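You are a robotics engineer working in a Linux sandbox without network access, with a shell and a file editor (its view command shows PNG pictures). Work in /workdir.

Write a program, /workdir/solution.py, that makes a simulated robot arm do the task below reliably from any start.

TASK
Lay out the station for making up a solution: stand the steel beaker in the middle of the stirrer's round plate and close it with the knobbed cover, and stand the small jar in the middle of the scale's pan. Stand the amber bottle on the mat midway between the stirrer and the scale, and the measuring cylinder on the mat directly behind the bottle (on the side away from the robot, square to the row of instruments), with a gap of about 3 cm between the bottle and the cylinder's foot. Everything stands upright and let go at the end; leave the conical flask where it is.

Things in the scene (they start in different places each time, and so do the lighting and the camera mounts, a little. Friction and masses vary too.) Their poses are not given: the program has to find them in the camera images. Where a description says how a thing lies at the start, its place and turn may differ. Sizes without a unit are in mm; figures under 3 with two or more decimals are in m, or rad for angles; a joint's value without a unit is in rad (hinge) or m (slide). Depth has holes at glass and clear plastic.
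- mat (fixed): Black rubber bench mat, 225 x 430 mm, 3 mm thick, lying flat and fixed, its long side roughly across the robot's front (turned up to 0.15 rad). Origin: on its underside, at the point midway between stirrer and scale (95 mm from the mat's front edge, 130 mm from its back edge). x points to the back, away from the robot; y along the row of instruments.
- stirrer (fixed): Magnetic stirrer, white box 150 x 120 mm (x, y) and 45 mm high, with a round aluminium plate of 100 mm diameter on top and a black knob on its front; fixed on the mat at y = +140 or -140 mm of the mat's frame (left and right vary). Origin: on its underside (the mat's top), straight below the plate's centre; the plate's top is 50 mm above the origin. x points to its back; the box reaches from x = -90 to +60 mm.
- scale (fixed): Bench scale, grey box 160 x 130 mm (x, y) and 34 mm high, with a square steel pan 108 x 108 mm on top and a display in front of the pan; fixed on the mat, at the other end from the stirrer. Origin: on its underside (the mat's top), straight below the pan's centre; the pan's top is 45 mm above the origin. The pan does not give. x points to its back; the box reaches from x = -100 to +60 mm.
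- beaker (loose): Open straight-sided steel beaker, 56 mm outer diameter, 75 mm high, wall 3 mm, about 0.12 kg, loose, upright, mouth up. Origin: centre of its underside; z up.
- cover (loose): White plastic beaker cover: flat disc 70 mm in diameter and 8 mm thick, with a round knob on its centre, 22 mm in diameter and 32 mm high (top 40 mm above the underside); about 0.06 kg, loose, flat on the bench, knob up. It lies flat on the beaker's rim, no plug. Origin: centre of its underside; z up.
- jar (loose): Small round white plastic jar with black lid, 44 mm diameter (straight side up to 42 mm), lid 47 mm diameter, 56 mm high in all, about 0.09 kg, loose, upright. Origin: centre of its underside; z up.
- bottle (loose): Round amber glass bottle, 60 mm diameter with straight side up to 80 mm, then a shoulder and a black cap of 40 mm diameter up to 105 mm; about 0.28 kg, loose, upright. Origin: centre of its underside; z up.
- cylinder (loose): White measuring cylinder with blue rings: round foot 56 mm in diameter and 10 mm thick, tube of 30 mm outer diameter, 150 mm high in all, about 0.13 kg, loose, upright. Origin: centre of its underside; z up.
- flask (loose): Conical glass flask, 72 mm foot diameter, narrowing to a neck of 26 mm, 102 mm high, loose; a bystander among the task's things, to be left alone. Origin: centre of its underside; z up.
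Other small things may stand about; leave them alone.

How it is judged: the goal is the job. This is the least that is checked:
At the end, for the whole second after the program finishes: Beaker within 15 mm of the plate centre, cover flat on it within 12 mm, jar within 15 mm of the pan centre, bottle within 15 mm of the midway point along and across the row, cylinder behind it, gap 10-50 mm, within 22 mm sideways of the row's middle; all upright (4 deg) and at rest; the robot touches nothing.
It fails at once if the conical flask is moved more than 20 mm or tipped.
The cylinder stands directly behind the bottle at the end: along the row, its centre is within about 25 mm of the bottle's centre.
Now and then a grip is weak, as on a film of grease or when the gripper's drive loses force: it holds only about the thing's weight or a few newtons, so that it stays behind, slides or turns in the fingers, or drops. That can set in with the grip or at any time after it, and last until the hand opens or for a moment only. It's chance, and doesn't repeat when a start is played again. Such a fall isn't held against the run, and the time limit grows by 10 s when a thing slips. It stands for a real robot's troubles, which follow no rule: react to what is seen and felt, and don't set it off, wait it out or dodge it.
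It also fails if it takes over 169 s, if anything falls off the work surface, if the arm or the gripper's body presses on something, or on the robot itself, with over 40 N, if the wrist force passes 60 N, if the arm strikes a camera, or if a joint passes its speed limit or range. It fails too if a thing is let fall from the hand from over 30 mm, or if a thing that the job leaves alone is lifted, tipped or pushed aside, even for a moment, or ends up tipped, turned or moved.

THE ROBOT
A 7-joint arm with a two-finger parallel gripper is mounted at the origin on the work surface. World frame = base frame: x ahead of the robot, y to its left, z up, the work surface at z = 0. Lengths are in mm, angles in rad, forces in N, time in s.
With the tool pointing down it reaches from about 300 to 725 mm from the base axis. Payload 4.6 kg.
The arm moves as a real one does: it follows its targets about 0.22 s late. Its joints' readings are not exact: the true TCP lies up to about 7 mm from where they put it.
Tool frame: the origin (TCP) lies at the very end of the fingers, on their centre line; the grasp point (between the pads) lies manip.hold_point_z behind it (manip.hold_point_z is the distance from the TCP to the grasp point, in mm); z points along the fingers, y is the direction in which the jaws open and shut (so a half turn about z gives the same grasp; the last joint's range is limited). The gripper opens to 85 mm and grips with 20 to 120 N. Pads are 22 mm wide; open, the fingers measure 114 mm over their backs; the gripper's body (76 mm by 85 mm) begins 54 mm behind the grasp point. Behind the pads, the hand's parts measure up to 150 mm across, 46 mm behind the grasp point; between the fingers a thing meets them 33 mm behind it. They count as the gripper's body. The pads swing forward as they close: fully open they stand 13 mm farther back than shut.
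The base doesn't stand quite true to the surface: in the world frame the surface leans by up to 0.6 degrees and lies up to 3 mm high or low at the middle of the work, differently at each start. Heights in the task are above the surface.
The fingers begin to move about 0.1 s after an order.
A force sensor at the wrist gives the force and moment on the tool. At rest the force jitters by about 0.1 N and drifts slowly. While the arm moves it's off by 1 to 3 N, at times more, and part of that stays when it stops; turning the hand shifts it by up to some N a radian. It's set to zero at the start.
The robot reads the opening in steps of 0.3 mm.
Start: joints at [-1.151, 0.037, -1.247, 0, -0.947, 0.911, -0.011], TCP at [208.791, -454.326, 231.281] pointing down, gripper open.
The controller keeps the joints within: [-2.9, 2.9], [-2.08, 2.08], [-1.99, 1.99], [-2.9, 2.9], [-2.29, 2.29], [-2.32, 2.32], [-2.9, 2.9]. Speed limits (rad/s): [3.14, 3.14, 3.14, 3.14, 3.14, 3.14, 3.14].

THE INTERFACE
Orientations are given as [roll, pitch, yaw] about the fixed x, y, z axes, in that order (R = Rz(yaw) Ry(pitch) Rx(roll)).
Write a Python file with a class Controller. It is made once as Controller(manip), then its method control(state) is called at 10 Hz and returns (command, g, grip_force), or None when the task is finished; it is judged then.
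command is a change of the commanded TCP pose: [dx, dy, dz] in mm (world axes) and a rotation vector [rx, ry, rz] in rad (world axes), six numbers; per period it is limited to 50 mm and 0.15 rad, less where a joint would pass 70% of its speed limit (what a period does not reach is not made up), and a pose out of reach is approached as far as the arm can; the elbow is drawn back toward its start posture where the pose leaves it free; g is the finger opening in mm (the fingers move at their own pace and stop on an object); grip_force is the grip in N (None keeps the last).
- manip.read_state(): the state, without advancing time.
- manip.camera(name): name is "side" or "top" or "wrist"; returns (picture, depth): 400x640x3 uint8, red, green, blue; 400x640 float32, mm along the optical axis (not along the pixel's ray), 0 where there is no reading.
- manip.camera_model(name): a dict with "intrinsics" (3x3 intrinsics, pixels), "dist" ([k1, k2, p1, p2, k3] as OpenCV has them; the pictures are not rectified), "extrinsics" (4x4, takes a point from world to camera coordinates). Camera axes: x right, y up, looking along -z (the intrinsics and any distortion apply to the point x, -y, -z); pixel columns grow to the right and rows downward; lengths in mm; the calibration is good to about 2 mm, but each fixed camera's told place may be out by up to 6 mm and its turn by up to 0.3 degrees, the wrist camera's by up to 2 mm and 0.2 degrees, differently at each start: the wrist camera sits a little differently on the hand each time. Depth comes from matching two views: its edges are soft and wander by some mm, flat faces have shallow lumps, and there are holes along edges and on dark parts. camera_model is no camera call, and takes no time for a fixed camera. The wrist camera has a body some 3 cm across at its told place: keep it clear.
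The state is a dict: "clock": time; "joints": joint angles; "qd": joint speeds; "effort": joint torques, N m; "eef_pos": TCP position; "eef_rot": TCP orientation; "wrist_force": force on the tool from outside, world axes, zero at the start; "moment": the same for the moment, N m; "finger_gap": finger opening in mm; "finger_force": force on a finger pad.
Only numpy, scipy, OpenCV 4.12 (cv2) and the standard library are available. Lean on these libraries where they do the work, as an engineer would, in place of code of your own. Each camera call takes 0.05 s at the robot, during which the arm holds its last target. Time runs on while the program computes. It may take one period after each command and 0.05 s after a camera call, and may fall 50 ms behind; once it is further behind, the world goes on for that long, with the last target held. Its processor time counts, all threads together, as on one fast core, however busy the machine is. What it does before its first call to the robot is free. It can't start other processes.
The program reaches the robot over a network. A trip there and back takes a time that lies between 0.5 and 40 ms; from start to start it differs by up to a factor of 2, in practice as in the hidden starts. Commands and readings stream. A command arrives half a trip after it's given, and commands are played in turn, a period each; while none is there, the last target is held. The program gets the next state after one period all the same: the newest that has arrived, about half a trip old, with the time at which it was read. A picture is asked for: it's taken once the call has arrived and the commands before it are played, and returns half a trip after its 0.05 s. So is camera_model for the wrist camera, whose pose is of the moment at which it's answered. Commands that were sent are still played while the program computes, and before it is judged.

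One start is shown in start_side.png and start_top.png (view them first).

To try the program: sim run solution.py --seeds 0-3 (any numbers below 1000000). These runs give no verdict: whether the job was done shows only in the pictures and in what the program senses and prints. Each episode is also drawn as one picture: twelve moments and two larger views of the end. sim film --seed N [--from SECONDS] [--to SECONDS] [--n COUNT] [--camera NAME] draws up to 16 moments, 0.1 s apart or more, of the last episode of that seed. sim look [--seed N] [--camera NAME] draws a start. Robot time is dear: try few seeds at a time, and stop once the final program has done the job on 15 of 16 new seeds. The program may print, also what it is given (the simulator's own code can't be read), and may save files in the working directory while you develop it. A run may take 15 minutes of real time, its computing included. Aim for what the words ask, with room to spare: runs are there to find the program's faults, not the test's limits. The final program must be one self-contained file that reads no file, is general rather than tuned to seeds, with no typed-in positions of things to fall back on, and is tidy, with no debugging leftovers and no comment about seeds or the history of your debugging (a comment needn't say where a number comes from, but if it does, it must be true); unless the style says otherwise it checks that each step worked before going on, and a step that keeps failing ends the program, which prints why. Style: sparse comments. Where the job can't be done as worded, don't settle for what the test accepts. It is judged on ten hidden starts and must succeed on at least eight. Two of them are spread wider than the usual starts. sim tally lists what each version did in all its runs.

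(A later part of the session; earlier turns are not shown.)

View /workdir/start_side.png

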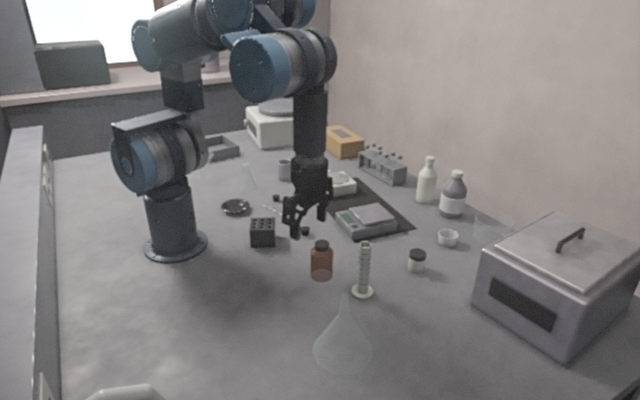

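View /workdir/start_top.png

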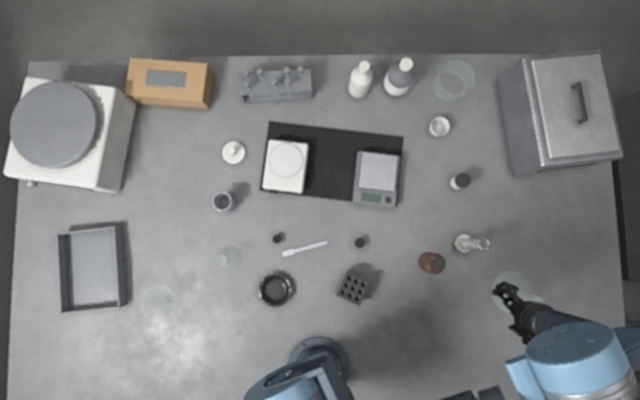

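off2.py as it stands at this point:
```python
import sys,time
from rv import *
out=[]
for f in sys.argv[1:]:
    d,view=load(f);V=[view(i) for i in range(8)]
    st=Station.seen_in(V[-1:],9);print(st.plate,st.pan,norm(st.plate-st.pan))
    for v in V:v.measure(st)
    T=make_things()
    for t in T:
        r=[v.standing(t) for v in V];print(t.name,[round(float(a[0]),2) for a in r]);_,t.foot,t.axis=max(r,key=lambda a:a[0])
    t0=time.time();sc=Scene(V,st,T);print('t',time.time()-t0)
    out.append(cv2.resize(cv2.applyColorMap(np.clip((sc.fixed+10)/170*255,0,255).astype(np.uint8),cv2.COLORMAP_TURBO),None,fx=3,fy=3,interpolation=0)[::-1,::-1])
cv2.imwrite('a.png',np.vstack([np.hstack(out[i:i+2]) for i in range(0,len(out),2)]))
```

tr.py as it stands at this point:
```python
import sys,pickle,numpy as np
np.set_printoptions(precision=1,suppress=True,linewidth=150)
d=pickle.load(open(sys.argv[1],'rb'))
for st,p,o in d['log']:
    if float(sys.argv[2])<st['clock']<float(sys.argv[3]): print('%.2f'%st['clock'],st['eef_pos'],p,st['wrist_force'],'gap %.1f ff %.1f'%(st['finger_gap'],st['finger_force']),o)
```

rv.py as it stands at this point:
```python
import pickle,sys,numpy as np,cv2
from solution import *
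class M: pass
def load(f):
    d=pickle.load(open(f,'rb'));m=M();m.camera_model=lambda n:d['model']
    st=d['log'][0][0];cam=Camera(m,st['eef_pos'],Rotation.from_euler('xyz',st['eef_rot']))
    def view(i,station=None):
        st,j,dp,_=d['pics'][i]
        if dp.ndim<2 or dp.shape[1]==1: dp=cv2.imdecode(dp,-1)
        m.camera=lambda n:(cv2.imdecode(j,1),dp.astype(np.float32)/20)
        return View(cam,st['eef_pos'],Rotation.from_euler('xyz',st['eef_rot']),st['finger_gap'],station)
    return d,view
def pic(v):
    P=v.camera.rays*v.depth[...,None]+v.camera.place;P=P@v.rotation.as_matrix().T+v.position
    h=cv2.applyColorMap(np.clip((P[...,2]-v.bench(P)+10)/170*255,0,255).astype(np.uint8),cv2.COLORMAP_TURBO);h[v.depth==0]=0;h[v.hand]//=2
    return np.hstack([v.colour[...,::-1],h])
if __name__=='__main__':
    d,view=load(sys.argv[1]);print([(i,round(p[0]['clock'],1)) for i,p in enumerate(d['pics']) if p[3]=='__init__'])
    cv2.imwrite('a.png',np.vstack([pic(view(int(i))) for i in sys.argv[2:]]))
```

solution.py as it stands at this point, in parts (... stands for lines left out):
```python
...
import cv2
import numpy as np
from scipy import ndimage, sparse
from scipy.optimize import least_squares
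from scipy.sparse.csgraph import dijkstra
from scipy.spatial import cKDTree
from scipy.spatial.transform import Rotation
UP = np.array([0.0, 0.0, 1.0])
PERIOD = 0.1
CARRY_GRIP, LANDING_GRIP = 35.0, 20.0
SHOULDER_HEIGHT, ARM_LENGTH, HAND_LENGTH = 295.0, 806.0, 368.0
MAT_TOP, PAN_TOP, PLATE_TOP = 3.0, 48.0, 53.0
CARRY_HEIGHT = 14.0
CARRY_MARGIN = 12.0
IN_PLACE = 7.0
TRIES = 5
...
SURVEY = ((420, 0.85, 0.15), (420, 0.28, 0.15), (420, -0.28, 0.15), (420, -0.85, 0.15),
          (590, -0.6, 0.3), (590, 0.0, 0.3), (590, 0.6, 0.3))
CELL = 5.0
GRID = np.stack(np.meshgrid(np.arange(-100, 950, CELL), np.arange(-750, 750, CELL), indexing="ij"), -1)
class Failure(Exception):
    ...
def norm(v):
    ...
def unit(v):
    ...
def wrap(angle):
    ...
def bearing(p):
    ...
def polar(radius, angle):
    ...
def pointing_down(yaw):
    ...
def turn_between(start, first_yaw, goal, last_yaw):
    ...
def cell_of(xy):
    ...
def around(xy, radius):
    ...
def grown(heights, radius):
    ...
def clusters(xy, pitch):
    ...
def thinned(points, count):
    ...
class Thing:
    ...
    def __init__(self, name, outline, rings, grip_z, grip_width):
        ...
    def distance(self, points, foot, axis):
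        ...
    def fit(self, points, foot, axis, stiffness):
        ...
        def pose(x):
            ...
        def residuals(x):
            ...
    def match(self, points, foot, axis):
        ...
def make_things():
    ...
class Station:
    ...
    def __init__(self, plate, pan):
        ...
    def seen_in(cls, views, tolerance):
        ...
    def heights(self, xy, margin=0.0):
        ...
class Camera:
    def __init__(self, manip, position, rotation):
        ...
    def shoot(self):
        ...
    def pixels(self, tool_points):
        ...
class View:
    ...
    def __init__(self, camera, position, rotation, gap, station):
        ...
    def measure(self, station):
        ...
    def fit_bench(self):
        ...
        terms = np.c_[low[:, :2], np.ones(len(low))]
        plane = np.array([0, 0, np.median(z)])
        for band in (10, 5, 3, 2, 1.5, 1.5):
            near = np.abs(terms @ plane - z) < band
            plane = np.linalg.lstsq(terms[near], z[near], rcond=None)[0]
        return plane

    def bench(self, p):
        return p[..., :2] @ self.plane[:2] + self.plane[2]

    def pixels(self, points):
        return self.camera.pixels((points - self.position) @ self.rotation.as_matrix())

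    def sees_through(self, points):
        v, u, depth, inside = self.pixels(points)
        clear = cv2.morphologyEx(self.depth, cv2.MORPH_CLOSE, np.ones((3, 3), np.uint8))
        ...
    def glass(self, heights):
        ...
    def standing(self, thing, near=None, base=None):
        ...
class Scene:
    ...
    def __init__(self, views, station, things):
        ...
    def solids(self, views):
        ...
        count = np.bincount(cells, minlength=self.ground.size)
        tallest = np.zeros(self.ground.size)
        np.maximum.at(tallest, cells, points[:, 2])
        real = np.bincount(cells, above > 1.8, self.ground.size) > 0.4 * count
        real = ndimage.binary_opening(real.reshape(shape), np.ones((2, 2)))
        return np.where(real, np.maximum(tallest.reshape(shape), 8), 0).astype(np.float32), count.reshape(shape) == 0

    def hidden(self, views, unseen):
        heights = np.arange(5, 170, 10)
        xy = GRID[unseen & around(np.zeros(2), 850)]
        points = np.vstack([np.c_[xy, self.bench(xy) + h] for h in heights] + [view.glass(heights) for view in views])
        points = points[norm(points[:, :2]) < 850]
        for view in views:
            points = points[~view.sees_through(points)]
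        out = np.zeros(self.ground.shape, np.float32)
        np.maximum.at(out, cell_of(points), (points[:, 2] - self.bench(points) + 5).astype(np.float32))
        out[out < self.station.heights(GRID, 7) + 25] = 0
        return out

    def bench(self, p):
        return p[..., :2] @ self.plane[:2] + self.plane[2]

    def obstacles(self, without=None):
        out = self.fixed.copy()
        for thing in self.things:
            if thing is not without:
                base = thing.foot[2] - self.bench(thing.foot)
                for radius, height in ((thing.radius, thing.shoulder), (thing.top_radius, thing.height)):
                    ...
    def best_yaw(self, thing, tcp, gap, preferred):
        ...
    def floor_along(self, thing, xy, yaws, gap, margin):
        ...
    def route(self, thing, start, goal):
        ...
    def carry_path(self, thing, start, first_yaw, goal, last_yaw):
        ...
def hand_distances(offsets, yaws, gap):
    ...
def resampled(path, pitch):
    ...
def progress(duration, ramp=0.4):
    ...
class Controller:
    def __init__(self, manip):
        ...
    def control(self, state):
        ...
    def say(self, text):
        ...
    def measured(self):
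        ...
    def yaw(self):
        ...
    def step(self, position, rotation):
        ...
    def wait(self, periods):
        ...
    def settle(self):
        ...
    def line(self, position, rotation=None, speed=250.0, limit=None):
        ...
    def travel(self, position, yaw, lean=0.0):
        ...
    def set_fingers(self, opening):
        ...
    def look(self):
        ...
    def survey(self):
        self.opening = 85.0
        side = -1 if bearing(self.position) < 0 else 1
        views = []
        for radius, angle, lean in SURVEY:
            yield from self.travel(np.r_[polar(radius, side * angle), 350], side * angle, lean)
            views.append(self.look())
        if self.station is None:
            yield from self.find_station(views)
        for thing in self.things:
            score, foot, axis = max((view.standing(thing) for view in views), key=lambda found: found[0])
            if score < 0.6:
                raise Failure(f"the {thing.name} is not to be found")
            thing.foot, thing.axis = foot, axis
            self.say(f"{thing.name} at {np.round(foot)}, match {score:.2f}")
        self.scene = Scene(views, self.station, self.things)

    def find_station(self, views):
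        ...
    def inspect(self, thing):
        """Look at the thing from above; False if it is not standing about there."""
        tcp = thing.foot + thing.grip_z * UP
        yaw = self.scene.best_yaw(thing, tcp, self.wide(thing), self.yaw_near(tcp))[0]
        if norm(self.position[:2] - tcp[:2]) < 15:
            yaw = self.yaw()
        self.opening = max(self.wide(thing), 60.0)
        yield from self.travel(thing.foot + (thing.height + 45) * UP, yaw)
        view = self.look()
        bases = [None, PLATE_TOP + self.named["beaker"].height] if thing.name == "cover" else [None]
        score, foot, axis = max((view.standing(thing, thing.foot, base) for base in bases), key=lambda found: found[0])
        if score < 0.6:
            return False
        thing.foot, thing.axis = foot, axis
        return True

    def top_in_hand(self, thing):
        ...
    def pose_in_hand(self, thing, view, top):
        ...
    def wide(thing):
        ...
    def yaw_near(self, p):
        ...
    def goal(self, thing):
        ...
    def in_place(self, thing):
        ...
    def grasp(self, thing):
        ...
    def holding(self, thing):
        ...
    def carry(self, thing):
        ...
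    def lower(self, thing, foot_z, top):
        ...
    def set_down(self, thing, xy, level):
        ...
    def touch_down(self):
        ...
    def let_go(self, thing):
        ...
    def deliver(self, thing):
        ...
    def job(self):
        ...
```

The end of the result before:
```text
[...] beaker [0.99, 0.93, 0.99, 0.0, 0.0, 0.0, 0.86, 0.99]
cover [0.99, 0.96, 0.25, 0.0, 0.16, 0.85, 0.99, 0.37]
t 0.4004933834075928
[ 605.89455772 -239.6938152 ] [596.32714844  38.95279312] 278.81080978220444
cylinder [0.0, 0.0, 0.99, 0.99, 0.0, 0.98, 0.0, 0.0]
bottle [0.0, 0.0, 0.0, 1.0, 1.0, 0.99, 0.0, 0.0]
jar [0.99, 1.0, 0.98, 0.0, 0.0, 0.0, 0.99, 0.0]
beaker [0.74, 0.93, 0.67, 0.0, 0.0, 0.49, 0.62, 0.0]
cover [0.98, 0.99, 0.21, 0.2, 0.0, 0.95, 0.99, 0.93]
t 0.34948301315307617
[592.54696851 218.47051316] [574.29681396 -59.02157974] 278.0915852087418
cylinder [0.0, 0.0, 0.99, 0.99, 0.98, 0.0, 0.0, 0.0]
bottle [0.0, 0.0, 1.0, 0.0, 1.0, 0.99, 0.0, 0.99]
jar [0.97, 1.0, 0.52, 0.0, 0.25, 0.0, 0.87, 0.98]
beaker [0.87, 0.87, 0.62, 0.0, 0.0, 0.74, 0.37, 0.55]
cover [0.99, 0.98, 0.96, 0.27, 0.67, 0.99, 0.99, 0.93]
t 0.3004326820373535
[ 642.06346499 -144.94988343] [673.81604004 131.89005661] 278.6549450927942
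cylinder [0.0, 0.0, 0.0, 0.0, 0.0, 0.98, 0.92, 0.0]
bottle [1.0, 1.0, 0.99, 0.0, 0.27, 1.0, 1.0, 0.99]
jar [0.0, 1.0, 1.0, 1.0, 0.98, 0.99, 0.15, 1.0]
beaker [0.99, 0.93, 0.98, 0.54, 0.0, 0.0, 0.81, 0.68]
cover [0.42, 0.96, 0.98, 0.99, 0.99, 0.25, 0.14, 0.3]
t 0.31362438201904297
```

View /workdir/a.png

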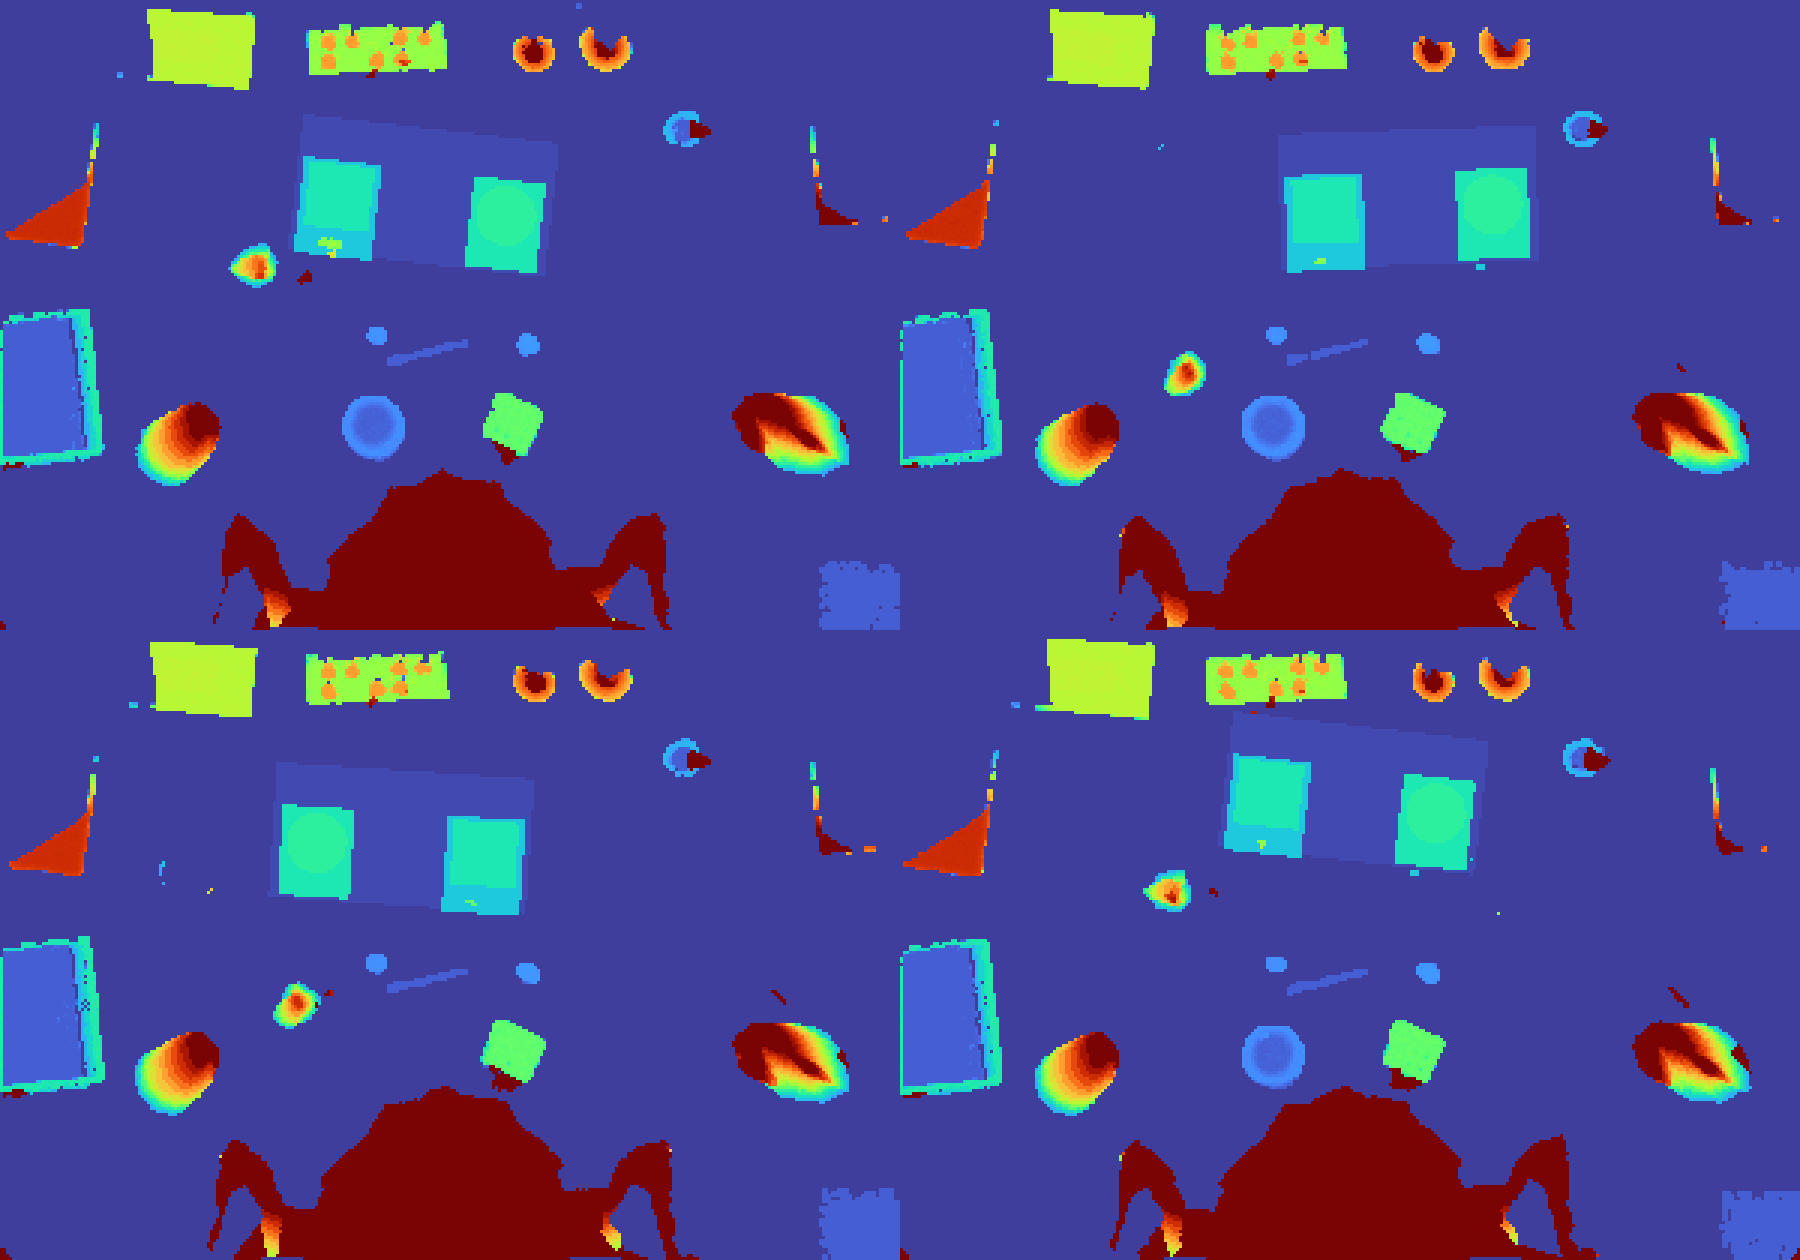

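```bash
cd /workdir; python3 - <<'E'
s=open('solution.py').read()
def between(a,b,new):
    global s
    i=s.index(a); j=s.index(b,i); s=s[:i]+new+s[j:]
between("    def hidden(","    def bench(self, p):\n        return p[..., :2] @ self.plane[:2] + self.plane[2]\n\n    def obst",'''    def hidden(self, views, unseen):
        """Height of the space, standing on the bench, that no view sees through."""
        heights = np.arange(5, 170, 10)
        xy = GRID[unseen & around(np.zeros(2), 850)]
        points = np.vstack([np.c_[xy, self.bench(xy) + h] for h in heights] + [view.glass(heights) for view in views])
        points = points[norm(points[:, :2]) < 900]
        for view in views:
            points = points[~view.sees_through(points)]
        voxels = np.zeros(self.ground.shape + heights.shape, bool)
        layer = ((points[:, 2] - self.bench(points)) // 10).astype(int).clip(0, len(heights) - 1)
        voxels[(*cell_of(points), layer)] = True
        labels = ndimage.label(voxels)[0]
        voxels &= np.isin(labels, labels[self.station.heights(GRID, 7) <= MAT_TOP, 0])
        return (voxels * (heights + 5)).max(-1).astype(np.float32)

''')
s=s.replace("if score < 0.6:\n                raise","if score < 0.5:\n                raise")
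open('solution.py','w').write(s)
E
python3 off2.py data/r* | grep '^t'; mkdir -p old; mv data/r* old/; cat solution.py hook.py > dev.py; sim run dev.py --seeds 6-13 | grep -v -e ' at \[' -e drawn
```

```text
t 0.45947766304016113
t 0.4132990837097168
t 0.3491945266723633
t 0.3775496482849121
seed 6: ran (92.03 s, 1.73 s of it while the program computed)
  peaks (forces smoothed over 0.04 s; joint_speed as a share of its limit): {'wrist_N': 19.11, 'joint_speed': 0.24}
  printed:
      26.5 s  cylinder in hand [  -0.4    0.2 -111. ] [-0.003 -0.007  1.   ] drop 14.9
      30.6 s  the cylinder is in place, 1.7 mm off
      42.1 s  bottle in hand [ -0.4  -1.5 -58.9] [-0.002  0.006  1.   ] drop 14.9
      46.7 s  the bottle is in place, 1.1 mm off
      55.9 s  jar in hand [ -1.1  -0.6 -18. ] [-0.006  0.007  1.   ] drop 14.7
      60.3 s  the jar is in place, 1.1 mm off
      68.4 s  beaker in hand [ -0.8  -0.5 -34.6] [-0.005 -0.002  1.   ] drop 16.0
      72.5 s  the beaker is in place, 1.0 mm off
      85.4 s  cover in hand [ -1.   -1.  -13.7] [-0.004  0.001  1.   ] drop 13.7
      89.8 s  the cover is in place, 0.4 mm off
      89.8 s  the station is laid out
    data/r40613.pkl
seed 7: ran (105.16 s, 2.08 s of it while the program computed)
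  peaks (forces smoothed over 0.04 s; joint_speed as a share of its limit): {'wrist_N': 18.46, 'joint_speed': 0.24}
  printed:
      27.9 s  cylinder in hand [  -0.3    1.  -110.6] [-0.004 -0.003  1.   ] drop 14.7
      32.2 s  the cylinder is in place, 1.7 mm off
      42.5 s  bottle in hand [ -0.1   0.7 -58.9] [-0.017 -0.007  1.   ] drop 14.3
      46.9 s  the bottle is in place, 0.8 mm off
      52.2 s  the grip on the jar is weak
      52.6 s  jar in hand [ -0.2   0.9 -18.5] [-0.005  0.007  1.   ] drop 5.5
      66.7 s  jar in hand [ -1.2   0.6 -17.6] [ 0.001 -0.013  1.   ] drop 14.4
      71.0 s  the jar is in place, 1.6 mm off
      83.6 s  beaker in hand [ -0.4  -0.4 -34.2] [-0.019  0.011  1.   ] drop 16.1
      87.6 s  the beaker is in place, 5.7 mm off
      98.4 s  cover in hand [ -0.    0.6 -13.5] [-0.015 -0.001  1.   ] drop 13.8
     102.6 s  the cover is in place, 0.7 mm off
     102.6 s  the station is laid out
    data/r69778.pkl
seed 8: ran (86.83 s, 1.79 s of it while the program computed)
  peaks (forces smoothed over 0.04 s; joint_speed as a share of its limit): {'wrist_N': 19.68, 'joint_speed': 0.24}
  printed:
      26.4 s  cylinder in hand [   0.5    0.6 -109.9] [-0.007 -0.     1.   ] drop 16.2
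      30.7 s  the cylinder is in place, 0.8 mm off
      41.0 s  bottle in hand [  0.8  -0.3 -59.7] [-0.017  0.008  1.   ] drop 14.7
      45.5 s  the bottle is in place, 0.7 mm off
      53.1 s  jar in hand [ -0.8   0.2 -18.2] [-0.007  0.01   1.   ] drop 15.0
      57.5 s  the jar is in place, 1.0 mm off
      68.3 s  beaker in hand [ -1.3  -0.2 -34.4] [-0.007  0.004  1.   ] drop 16.7
      72.4 s  the beaker is in place, 1.3 mm off
      80.2 s  cover in hand [ -1.4   0.1 -13.8] [-0.015 -0.001  1.   ] drop 13.6
      84.6 s  the cover is in place, 1.3 mm off
      84.6 s  the station is laid out
    data/r5399.pkl
seed 9: ran (92.89 s, 2.16 s of it while the program computed)
  peaks (forces smoothed over 0.04 s; joint_speed as a share of its limit): {'wrist_N': 16.08, 'joint_speed': 0.24}
  printed:
      26.5 s  cylinder in hand [  -0.8   -1.  -112.4] [0.013 0.007 1.   ] drop 14.3
      31.0 s  the cylinder is in place, 2.2 mm off
      41.3 s  bottle in hand [ -0.7  -1.4 -59.2] [-0.01   0.009  1.   ] drop 15.0
      45.9 s  the bottle is in place, 1.4 mm off
      58.1 s  jar in hand [ -0.5  -0.8 -17.6] [-0.006 -0.003  1.   ] drop 15.6
      62.6 s  the jar is in place, 1.6 mm off
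      73.0 s  beaker in hand [ -0.2  -1.4 -34.4] [-0.015  0.002  1.   ] drop 16.8
      77.1 s  the beaker is in place, 1.6 mm off
      86.0 s  cover in hand [ -0.4  -0.3 -13.8] [-0.008  0.003  1.   ] drop 13.5
      90.3 s  the cover is in place, 1.0 mm off
      90.3 s  the station is laid out
    data/r52962.pkl
seed 10: ran (92.28 s, 2.32 s of it while the program computed)
  peaks (forces smoothed over 0.04 s; joint_speed as a share of its limit): {'wrist_N': 17.17, 'joint_speed': 0.24}
  printed:
      26.0 s  cylinder in hand [ 1.0e-01  5.0e-01 -1.1e+02] [-0.006  0.007  1.   ] drop 15.5
      30.3 s  the cylinder is in place, 0.5 mm off
      40.8 s  bottle in hand [  0.5   1.9 -58.9] [-0.017 -0.007  1.   ] drop 14.7
      45.2 s  the bottle is in place, 1.6 mm off
      55.0 s  jar in hand [ -0.4   1.9 -17.9] [-0.008 -0.008  1.   ] drop 14.6
      58.9 s  the jar is in place, 1.6 mm off
      68.7 s  beaker in hand [ -0.2   1.2 -39.4] [-0.006  0.007  1.   ] drop 10.9
      72.8 s  the beaker is in place, 1.8 mm off
      85.7 s  cover in hand [ -0.1   1.5 -13.7] [-0.012 -0.002  1.   ] drop 13.6
      90.0 s  the cover is in place, 0.9 mm off
      90.0 s  the station is laid out
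    data/r46243.pkl
seed 11: ran (94.34 s, 2.28 s of it while the program computed)
  peaks (forces smoothed over 0.04 s; joint_speed as a share of its limit): {'wrist_N': 46.58, 'joint_speed': 0.24}
  printed:
      28.3 s  cylinder in hand [   0.4   -0.7 -109.8] [-0.003  0.011  1.   ] drop 15.1
      32.6 s  the cylinder is in place, 1.0 mm off
      44.6 s  bottle in hand [  0.3  -1.4 -58.2] [-0.011  0.011  1.   ] drop 14.6
      49.0 s  the bottle is in place, 0.8 mm off
      58.2 s  jar in hand [ -0.5  -0.7 -17. ] [-0.015  0.01   1.   ] drop 14.6
      62.5 s  the jar is in place, 1.1 mm off
      71.4 s  beaker in hand [  1.6  -0.2 -33.7] [-0.019  0.001  1.   ] drop 16.0
      75.5 s  the beaker is in place, 2.7 mm off
      88.0 s  cover in hand [ -0.2  -0.5 -12.9] [-0.013  0.002  1.   ] drop 14.3
      91.8 s  the cover is in place, 1.6 mm off
      91.8 s  the station is laid out
    data/r34697.pkl
seed 12: ran (93.08 s, 1.85 s of it while the program computed)
  peaks (forces smoothed over 0.04 s; joint_speed as a share of its limit): {'wrist_N': 18.96, 'joint_speed': 0.32}
  printed:
      29.2 s  cylinder in hand [   1.3    0.2 -110.5] [-0.016 -0.001  1.   ] drop 15.3
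      33.6 s  the cylinder is in place, 1.2 mm off
      48.4 s  bottle in hand [  1.1   0.4 -58.8] [-0.03  -0.004  1.   ] drop 15.0
      52.8 s  the bottle is in place, 1.2 mm off
      60.4 s  jar in hand [ -0.   -0.3 -17.4] [-0.022  0.006  1.   ] drop 15.2
      64.8 s  the jar is in place, 1.4 mm off
      73.9 s  beaker in hand [ -0.3  -0.4 -35.2] [-0.015  0.006  1.   ] drop 15.5
      78.2 s  the beaker is in place, 5.5 mm off
      86.7 s  cover in hand [ -0.5   0.4 -13.7] [-0.018  0.005  1.   ] drop 13.6
      90.9 s  the cover is in place, 0.8 mm off
      90.9 s  the station is laid out
    data/r76546.pkl
seed 13: ran (95.66 s, 1.66 s of it while the program computed)
  peaks (forces smoothed over 0.04 s; joint_speed as a share of its limit): {'wrist_N': 17.97, 'joint_speed': 0.24}
  printed:
      25.5 s  cylinder in hand [   0.8   -0.2 -109.8] [-0.012 -0.006  1.   ] drop 15.6
      29.8 s  the cylinder is in place, 1.1 mm off
      43.7 s  bottle in hand [  1.2  -0.9 -58.2] [-0.017 -0.003  1.   ] drop 15.1
      48.1 s  the bottle is in place, 1.4 mm off
      62.1 s  jar in hand [ -0.6  -1.7 -17.1] [-0.011  0.004  1.   ] drop 15.0
      66.5 s  the jar is in place, 1.5 mm off
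      76.2 s  beaker in hand [ -1.1  -1.4 -34.2] [-0.008  0.01   1.   ] drop 16.0
      80.3 s  the beaker is in place, 1.7 mm off
      89.0 s  cover in hand [ -0.8  -0.9 -13.2] [-0.007  0.004  1.   ] drop 14.0
      93.3 s  the cover is in place, 1.2 mm off
      93.3 s  the station is laid out
    data/r12158.pkl
8 run
```

```bash
cd /workdir; cat > pk.py <<'E'
import sys,pickle,numpy as np
for f in sys.argv[1:]:
    d=pickle.load(open(f,'rb'));F=np.array([l[0]['wrist_force'] for l in d['log']]);t=[l[0]['clock'] for l in d['log']]
    print(f,[(round(t[i],1),round(F[i,2])) for i in range(len(F)) if abs(F[i,2])>13])
E
python3 pk.py data/r*; python3 tr.py data/r34697.pkl 71.3 74; python3 tr.py data/r69778.pkl 50.8 54.5
cat > bk.py <<'E'
from rv import *
rows=[]
for f,ts in (('data/r69778.pkl',(75,88)),('data/r76546.pkl',(66,79)),('data/r46243.pkl',(60,73))):
    d,view=load(f);st=Station.seen_in([view(7)],9);T=make_things()[3];row=[]
    idx=[i for i,p in enumerate(d['pics']) if p[3]=='__init__' and ts[0]-3<p[0]['clock']<ts[1]][-3:]
    for i in idx:
        v=view(i,st);p=v.points[v.raised&(norm(v.points[:,:2]-v.position[:2])<45)]
        im=np.full((300,600,3),255,np.uint8);q=p-v.position;z=p[:,2]-np.percentile(p[:,2],99)
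        a=(20-z*3).astype(int).clip(0,299);l=v.rotation.inv().apply(q)
        for k in (0,1):
            m=abs(l[:,1-k])<8;im[a[m],(150+300*k+l[m,k]*3).astype(int).clip(0,599)]=0
            for r in (-28,-25,25,28):im[::4,150+300*k+3*r]=(0,0,255)
        row.append(np.vstack([cv2.resize(pic(v)[100:350,np.r_[170:470,810:1110]],(600,250)),im]))
    rows.append(np.hstack(row))
cv2.imwrite('a.png',np.vstack(rows))
E
python3 bk.py
```

View /workdir/a.png

```text
data/r12158.pkl [(35.2, 28), (53.3, 14), (71.6, 30), (71.7, 15), (71.9, 15), (90.8, 17), (90.9, 18)]
data/r34697.pkl [(20.7, 14), (30.1, 16), (30.2, 16), (37.5, 37), (54.0, 14), (67.3, 15), (67.5, 15), (67.6, 15), (88.7, 23), (88.8, 32), (88.9, 36), (89.0, 37), (89.1, 38), (89.2, 42), (89.3, 46), (89.4, 46)]
data/r40613.pkl [(20.7, 14), (20.8, 14), (20.9, 13), (35.2, 37), (44.0, 13), (44.1, 13), (51.3, 18), (51.4, 19), (51.6, 18), (65.0, 15), (65.1, 14), (65.2, 14), (65.3, 14), (77.6, 13)]
data/r46243.pkl [(35.0, 38), (50.0, 16), (50.1, 16), (50.3, 16), (78.1, 17), (78.3, 17)]
data/r52962.pkl [(35.7, 35), (50.6, 13), (66.9, 14), (67.0, 14), (67.2, 14), (81.3, 16), (81.5, 16)]
data/r5399.pkl [(20.9, 19), (28.3, 13), (35.4, 43), (35.5, 20), (35.7, 20), (49.8, 16), (49.9, 14), (61.7, 39), (61.8, 16), (76.5, 15)]
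data/r69778.pkl [(21.1, 24), (36.9, 43), (37.0, 16), (37.2, 14), (51.8, 16), (51.9, 18), (54.3, 14), (54.4, 13), (59.2, 17), (59.3, 18), (59.4, 18), (76.0, 38), (76.1, 18), (76.3, 17), (92.2, 15), (92.4, 15), (100.2, 14), (100.3, 14)]
data/r76546.pkl [(39.0, 28), (57.1, 15), (62.3, 14), (62.4, 13), (68.8, 34), (68.9, 19), (69.1, 17), (82.2, 14), (82.3, 17), (82.4, 14)]
71.34 [615.   89.9 103. ] [615.3  89.4 102.9] [ 0.8  0.9 -0.6] gap 54.7 ff 37.1 0.0
71.44 [615.1  89.6 103. ] [615.1  89.5 101.5] [ 1.1  0.7 -0.8] gap 54.7 ff 37.1 0.0
71.64 [615.1  89.4 103. ] [614.7  89.5  98.5] [ 1.1  0.6 -0.5] gap 54.7 ff 37.1 0.0
71.74 [615.3  89.4 103. ] [614.2  89.6  94. ] [ 1.3  0.9 -0.4] gap 54.7 ff 37.1 0.0
71.84 [615.3  89.4 101.7] [613.8  89.6  91. ] [ 1.1  0.9 -0.8] gap 54.7 ff 37.1 0.0
71.94 [614.9  89.3  98.5] [613.7  89.6  89.5] [ 1.2  0.9 -0.9] gap 54.7 ff 37.1 0.0
72.04 [614.3  89.3  95. ] [613.7  89.6  89.5] [ 1.1  0.8 -1.1] gap 54.7 ff 37.1 0.0
72.14 [614.   89.2  92.3] [613.7  89.6  89.5] [ 1.4  0.4 -0.8] gap 54.7 ff 37.1 0.0
72.24 [613.8  89.2  90.8] [613.7  89.6  89.5] [ 1.2  0.5 -0.5] gap 54.7 ff 37.1 0.0
72.34 [613.8  89.2  90.2] [613.7  89.6  89.5] [ 1.   0.8 -0.6] gap 54.7 ff 37.1 0.0
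72.44 [613.8  89.2  89.9] [613.7  89.6  88.9] [ 1.   0.6 -0.7] gap 54.7 ff 37.1 0.0
72.54 [613.8  89.2  89.8] [613.7  89.6  88.3] [ 0.9  0.4 -0.7] gap 54.7 ff 37.1 0.0
72.64 [613.7  89.3  89.5] [613.7  89.6  87.7] [ 1.3  0.6 -0.6] gap 54.7 ff 37.1 0.0
72.74 [613.7  89.4  89.1] [613.7  89.6  87.1] [ 1.3  0.7 -0.7] gap 54.7 ff 37.1 0.0
72.84 [613.8  89.5  88.8] [613.8  89.5  88.8] [-0.3  0.3  6.4] gap 54.7 ff 37.6 0.0
72.94 [614.   89.5  88.7] [613.8  89.5  88.8] [-1.3  0.3 11.4] gap 54.7 ff 38.1 72.0
73.04 [614.1  89.5  88.7] [613.8  89.5  88.8] [-1.5  0.5 11.2] gap 54.7 ff 38.1 72.0
73.14 [614.   89.5  88.6] [613.8  89.5  88.8] [1.2 0.6 0.5] gap 67.6 ff 0.0 72.0
73.24 [614.   89.5  88.5] [613.8  89.5  88.8] [0.9 0.5 0.4] gap 72.1 ff 0.0 72.0
73.34 [614.   89.5  88.6] [613.8  89.5  91.5] [1.1 0.5 0.3] gap 72.1 ff 0.0 72.0
73.44 [613.9  89.5  88.6] [613.8  89.5  97. ] [1.  0.5 0.4] gap 72.1 ff 0.0 72.0
73.54 [613.7  89.5  89.3] [613.8  89.5 105.3] [1.1 0.1 0.3] gap 72.1 ff 0.0 72.0
73.64 [613.5  89.4  92.1] [613.8  89.5 116.3] [ 1.   0.6 -0.6] gap 72.1 ff 0.0 72.0
73.74 [613.6  89.5  97.8] [613.8  89.5 127.3] [0.8 0.4 0.2] gap 72.1 ff 0.0 72.0
73.84 [613.8  89.5 106.1] [613.8  89.5 135.5] [ 1.9  0.6 -0.4] gap 72.1 ff 0.0 72.0
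73.94 [613.9  89.5 116. ] [613.8  89.5 141. ] [1.3 0.6 1. ] gap 72.1 ff 0.0 72.0
50.82 [ 394.4 -383.3   46.8] [ 394.3 -383.    21.5] [-0.5 -0.1  0.4] gap 72.9 ff 0.0 73.0
50.92 [ 394.4 -383.2   37.2] [ 394.3 -383.    18.8] [-0.6 -0.3  0.1] gap 72.9 ff 0.0 73.0
51.02 [ 394.3 -383.2   29.5] [ 394.3 -383.    18.8] [ 0.2  0.1 -0.7] gap 72.9 ff 0.0 73.0
51.12 [ 394.3 -383.1   24.1] [ 394.3 -383.    18.8] [-0.2  0.4 -0.1] gap 72.9 ff 0.0 73.0
51.22 [ 394.3 -383.2   21.3] [ 394.3 -383.    18.8] [-0.6  0.1 -0.1] gap 72.9 ff 0.0 73.0
51.32 [ 394.4 -383.2   20.1] [ 394.3 -383.    18.8] [-0.5  0.8  0. ] gap 72.9 ff 0.0 73.0
51.42 [ 394.4 -383.2   19.6] [ 394.3 -383.    18.8] [-0.5  0.3  0.1] gap 72.9 ff 0.0 73.0
51.52 [ 394.4 -383.2   19.3] [ 394.3 -383.    18.8] [-0.3  0.2 -0.2] gap 72.9 ff 0.0 0.0
51.62 [ 394.4 -383.2   19.2] [ 394.3 -383.    18.8] [-0.5  0.6  0.1] gap 72.9 ff 0.0 0.0
51.72 [ 394.4 -383.2   19.2] [ 394.3 -383.    18.8] [-0.5  0.5  0.2] gap 60.1 ff 0.0 0.0
51.82 [ 394.4 -383.2   19.2] [ 394.3 -383.    18.8] [-1.9  3.1 16.5] gap 46.2 ff 33.5 0.0
51.92 [ 394.4 -383.3   19.2] [ 394.3 -383.    21.2] [-2.1  3.8 17.5] gap 46.2 ff 33.2 0.0
52.07 [ 394.4 -383.2   19. ] [ 394.3 -383.    25.8] [-0.3  0.4 -0.9] gap 46.5 ff 15.2 0.0
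52.17 [ 394.4 -383.2   19.1] [ 394.3 -383.    25.8] [-0.3  0.3 -1.1] gap 46.7 ff 8.5 0.0
52.33 [ 394.3 -383.1   22.9] [ 394.3 -383.    25.8] [-0.6  0.1 -1. ] gap 46.2 ff 21.6 0.0
52.42 [ 394.4 -383.2   24.7] [ 394.3 -383.    25.8] [-0.5  0.1 -1. ] gap 46.2 ff 21.6 0.0
52.52 [ 394.4 -383.2   25.4] [ 394.3 -383.    25.8] [-0.3  0.2 -1.4] gap 46.2 ff 21.6 0.0
52.62 [ 394.4 -383.2   25.8] [ 394.3 -383.2   25.3] [-0.4  0.4 -1.2] gap 46.2 ff 21.6 0.0
52.83 [ 394.4 -383.2   26. ] [ 394.4 -383.5   24.3] [-0.5  0.5 -1.3] gap 46.2 ff 21.6 0.0
52.92 [ 394.4 -383.2   26. ] [ 394.5 -383.8   23.2] [-0.3  0.4 -1.4] gap 46.2 ff 21.6 0.0
53.02 [ 394.3 -383.2   25.8] [ 394.5 -384.    22.7] [-0.4  0.4 -1.4] gap 46.2 ff 21.6 0.0
53.12 [ 394.  -383.2   24.9] [ 394.5 -384.    22.7] [-0.5  0.9 -0.9] gap 46.2 ff 21.6 0.0
53.23 [ 394.4 -383.7   24.2] [ 394.5 -384.    22.7] [-0.2  0.5 -1.4] gap 46.2 ff 21.6 0.0
53.33 [ 394.6 -384.    23.7] [ 394.5 -384.    22.7] [-0.7  0.5 -1.1] gap 46.2 ff 21.6 0.0
53.42 [ 394.7 -384.1   23.4] [ 394.5 -384.    22.7] [-0.2  0.4 -1. ] gap 46.2 ff 21.6 0.0
53.52 [ 394.7 -384.2   23.4] [ 394.5 -384.    22.1] [-0.5  0.5 -1.2] gap 46.2 ff 21.6 0.0
53.62 [ 394.8 -384.3   23.3] [ 394.5 -384.    21.5] [-0.5  0.4 -1.1] gap 46.2 ff 21.6 0.0
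53.73 [ 394.8 -384.3   23.1] [ 394.5 -384.    20.9] [-0.5  0.5 -1. ] gap 46.2 ff 21.6 0.0
53.83 [ 394.7 -384.2   22.5] [ 394.5 -384.    20.3] [-0.5  0.4 -1. ] gap 46.2 ff 21.6 0.0
53.92 [ 394.7 -384.2   21.9] [ 394.5 -384.    19.7] [-0.4  0.5 -1.2] gap 46.2 ff 21.6 0.0
54.02 [ 394.6 -384.1   21.3] [ 394.5 -384.    19.1] [-0.4  0.7 -0.9] gap 46.2 ff 21.6 0.0
54.12 [ 394.6 -384.1   20.7] [ 394.5 -384.    18.5] [-0.5  0.3 -1.1] gap 46.2 ff 21.6 0.0
54.23 [ 394.7 -384.3   20.4] [ 394.7 -384.3   20.4] [-2.5  1.3  7.4] gap 46.2 ff 22.0 0.0
54.33 [ 394.8 -384.4   20.3] [ 394.7 -384.3   20.4] [-3.3  2.1 13.6] gap 46.2 ff 22.4 63.0
54.42 [ 394.8 -384.4   20.3] [ 394.7 -384.3   20.4] [-2.7  2.2 13.4] gap 46.2 ff 22.3 63.0
```

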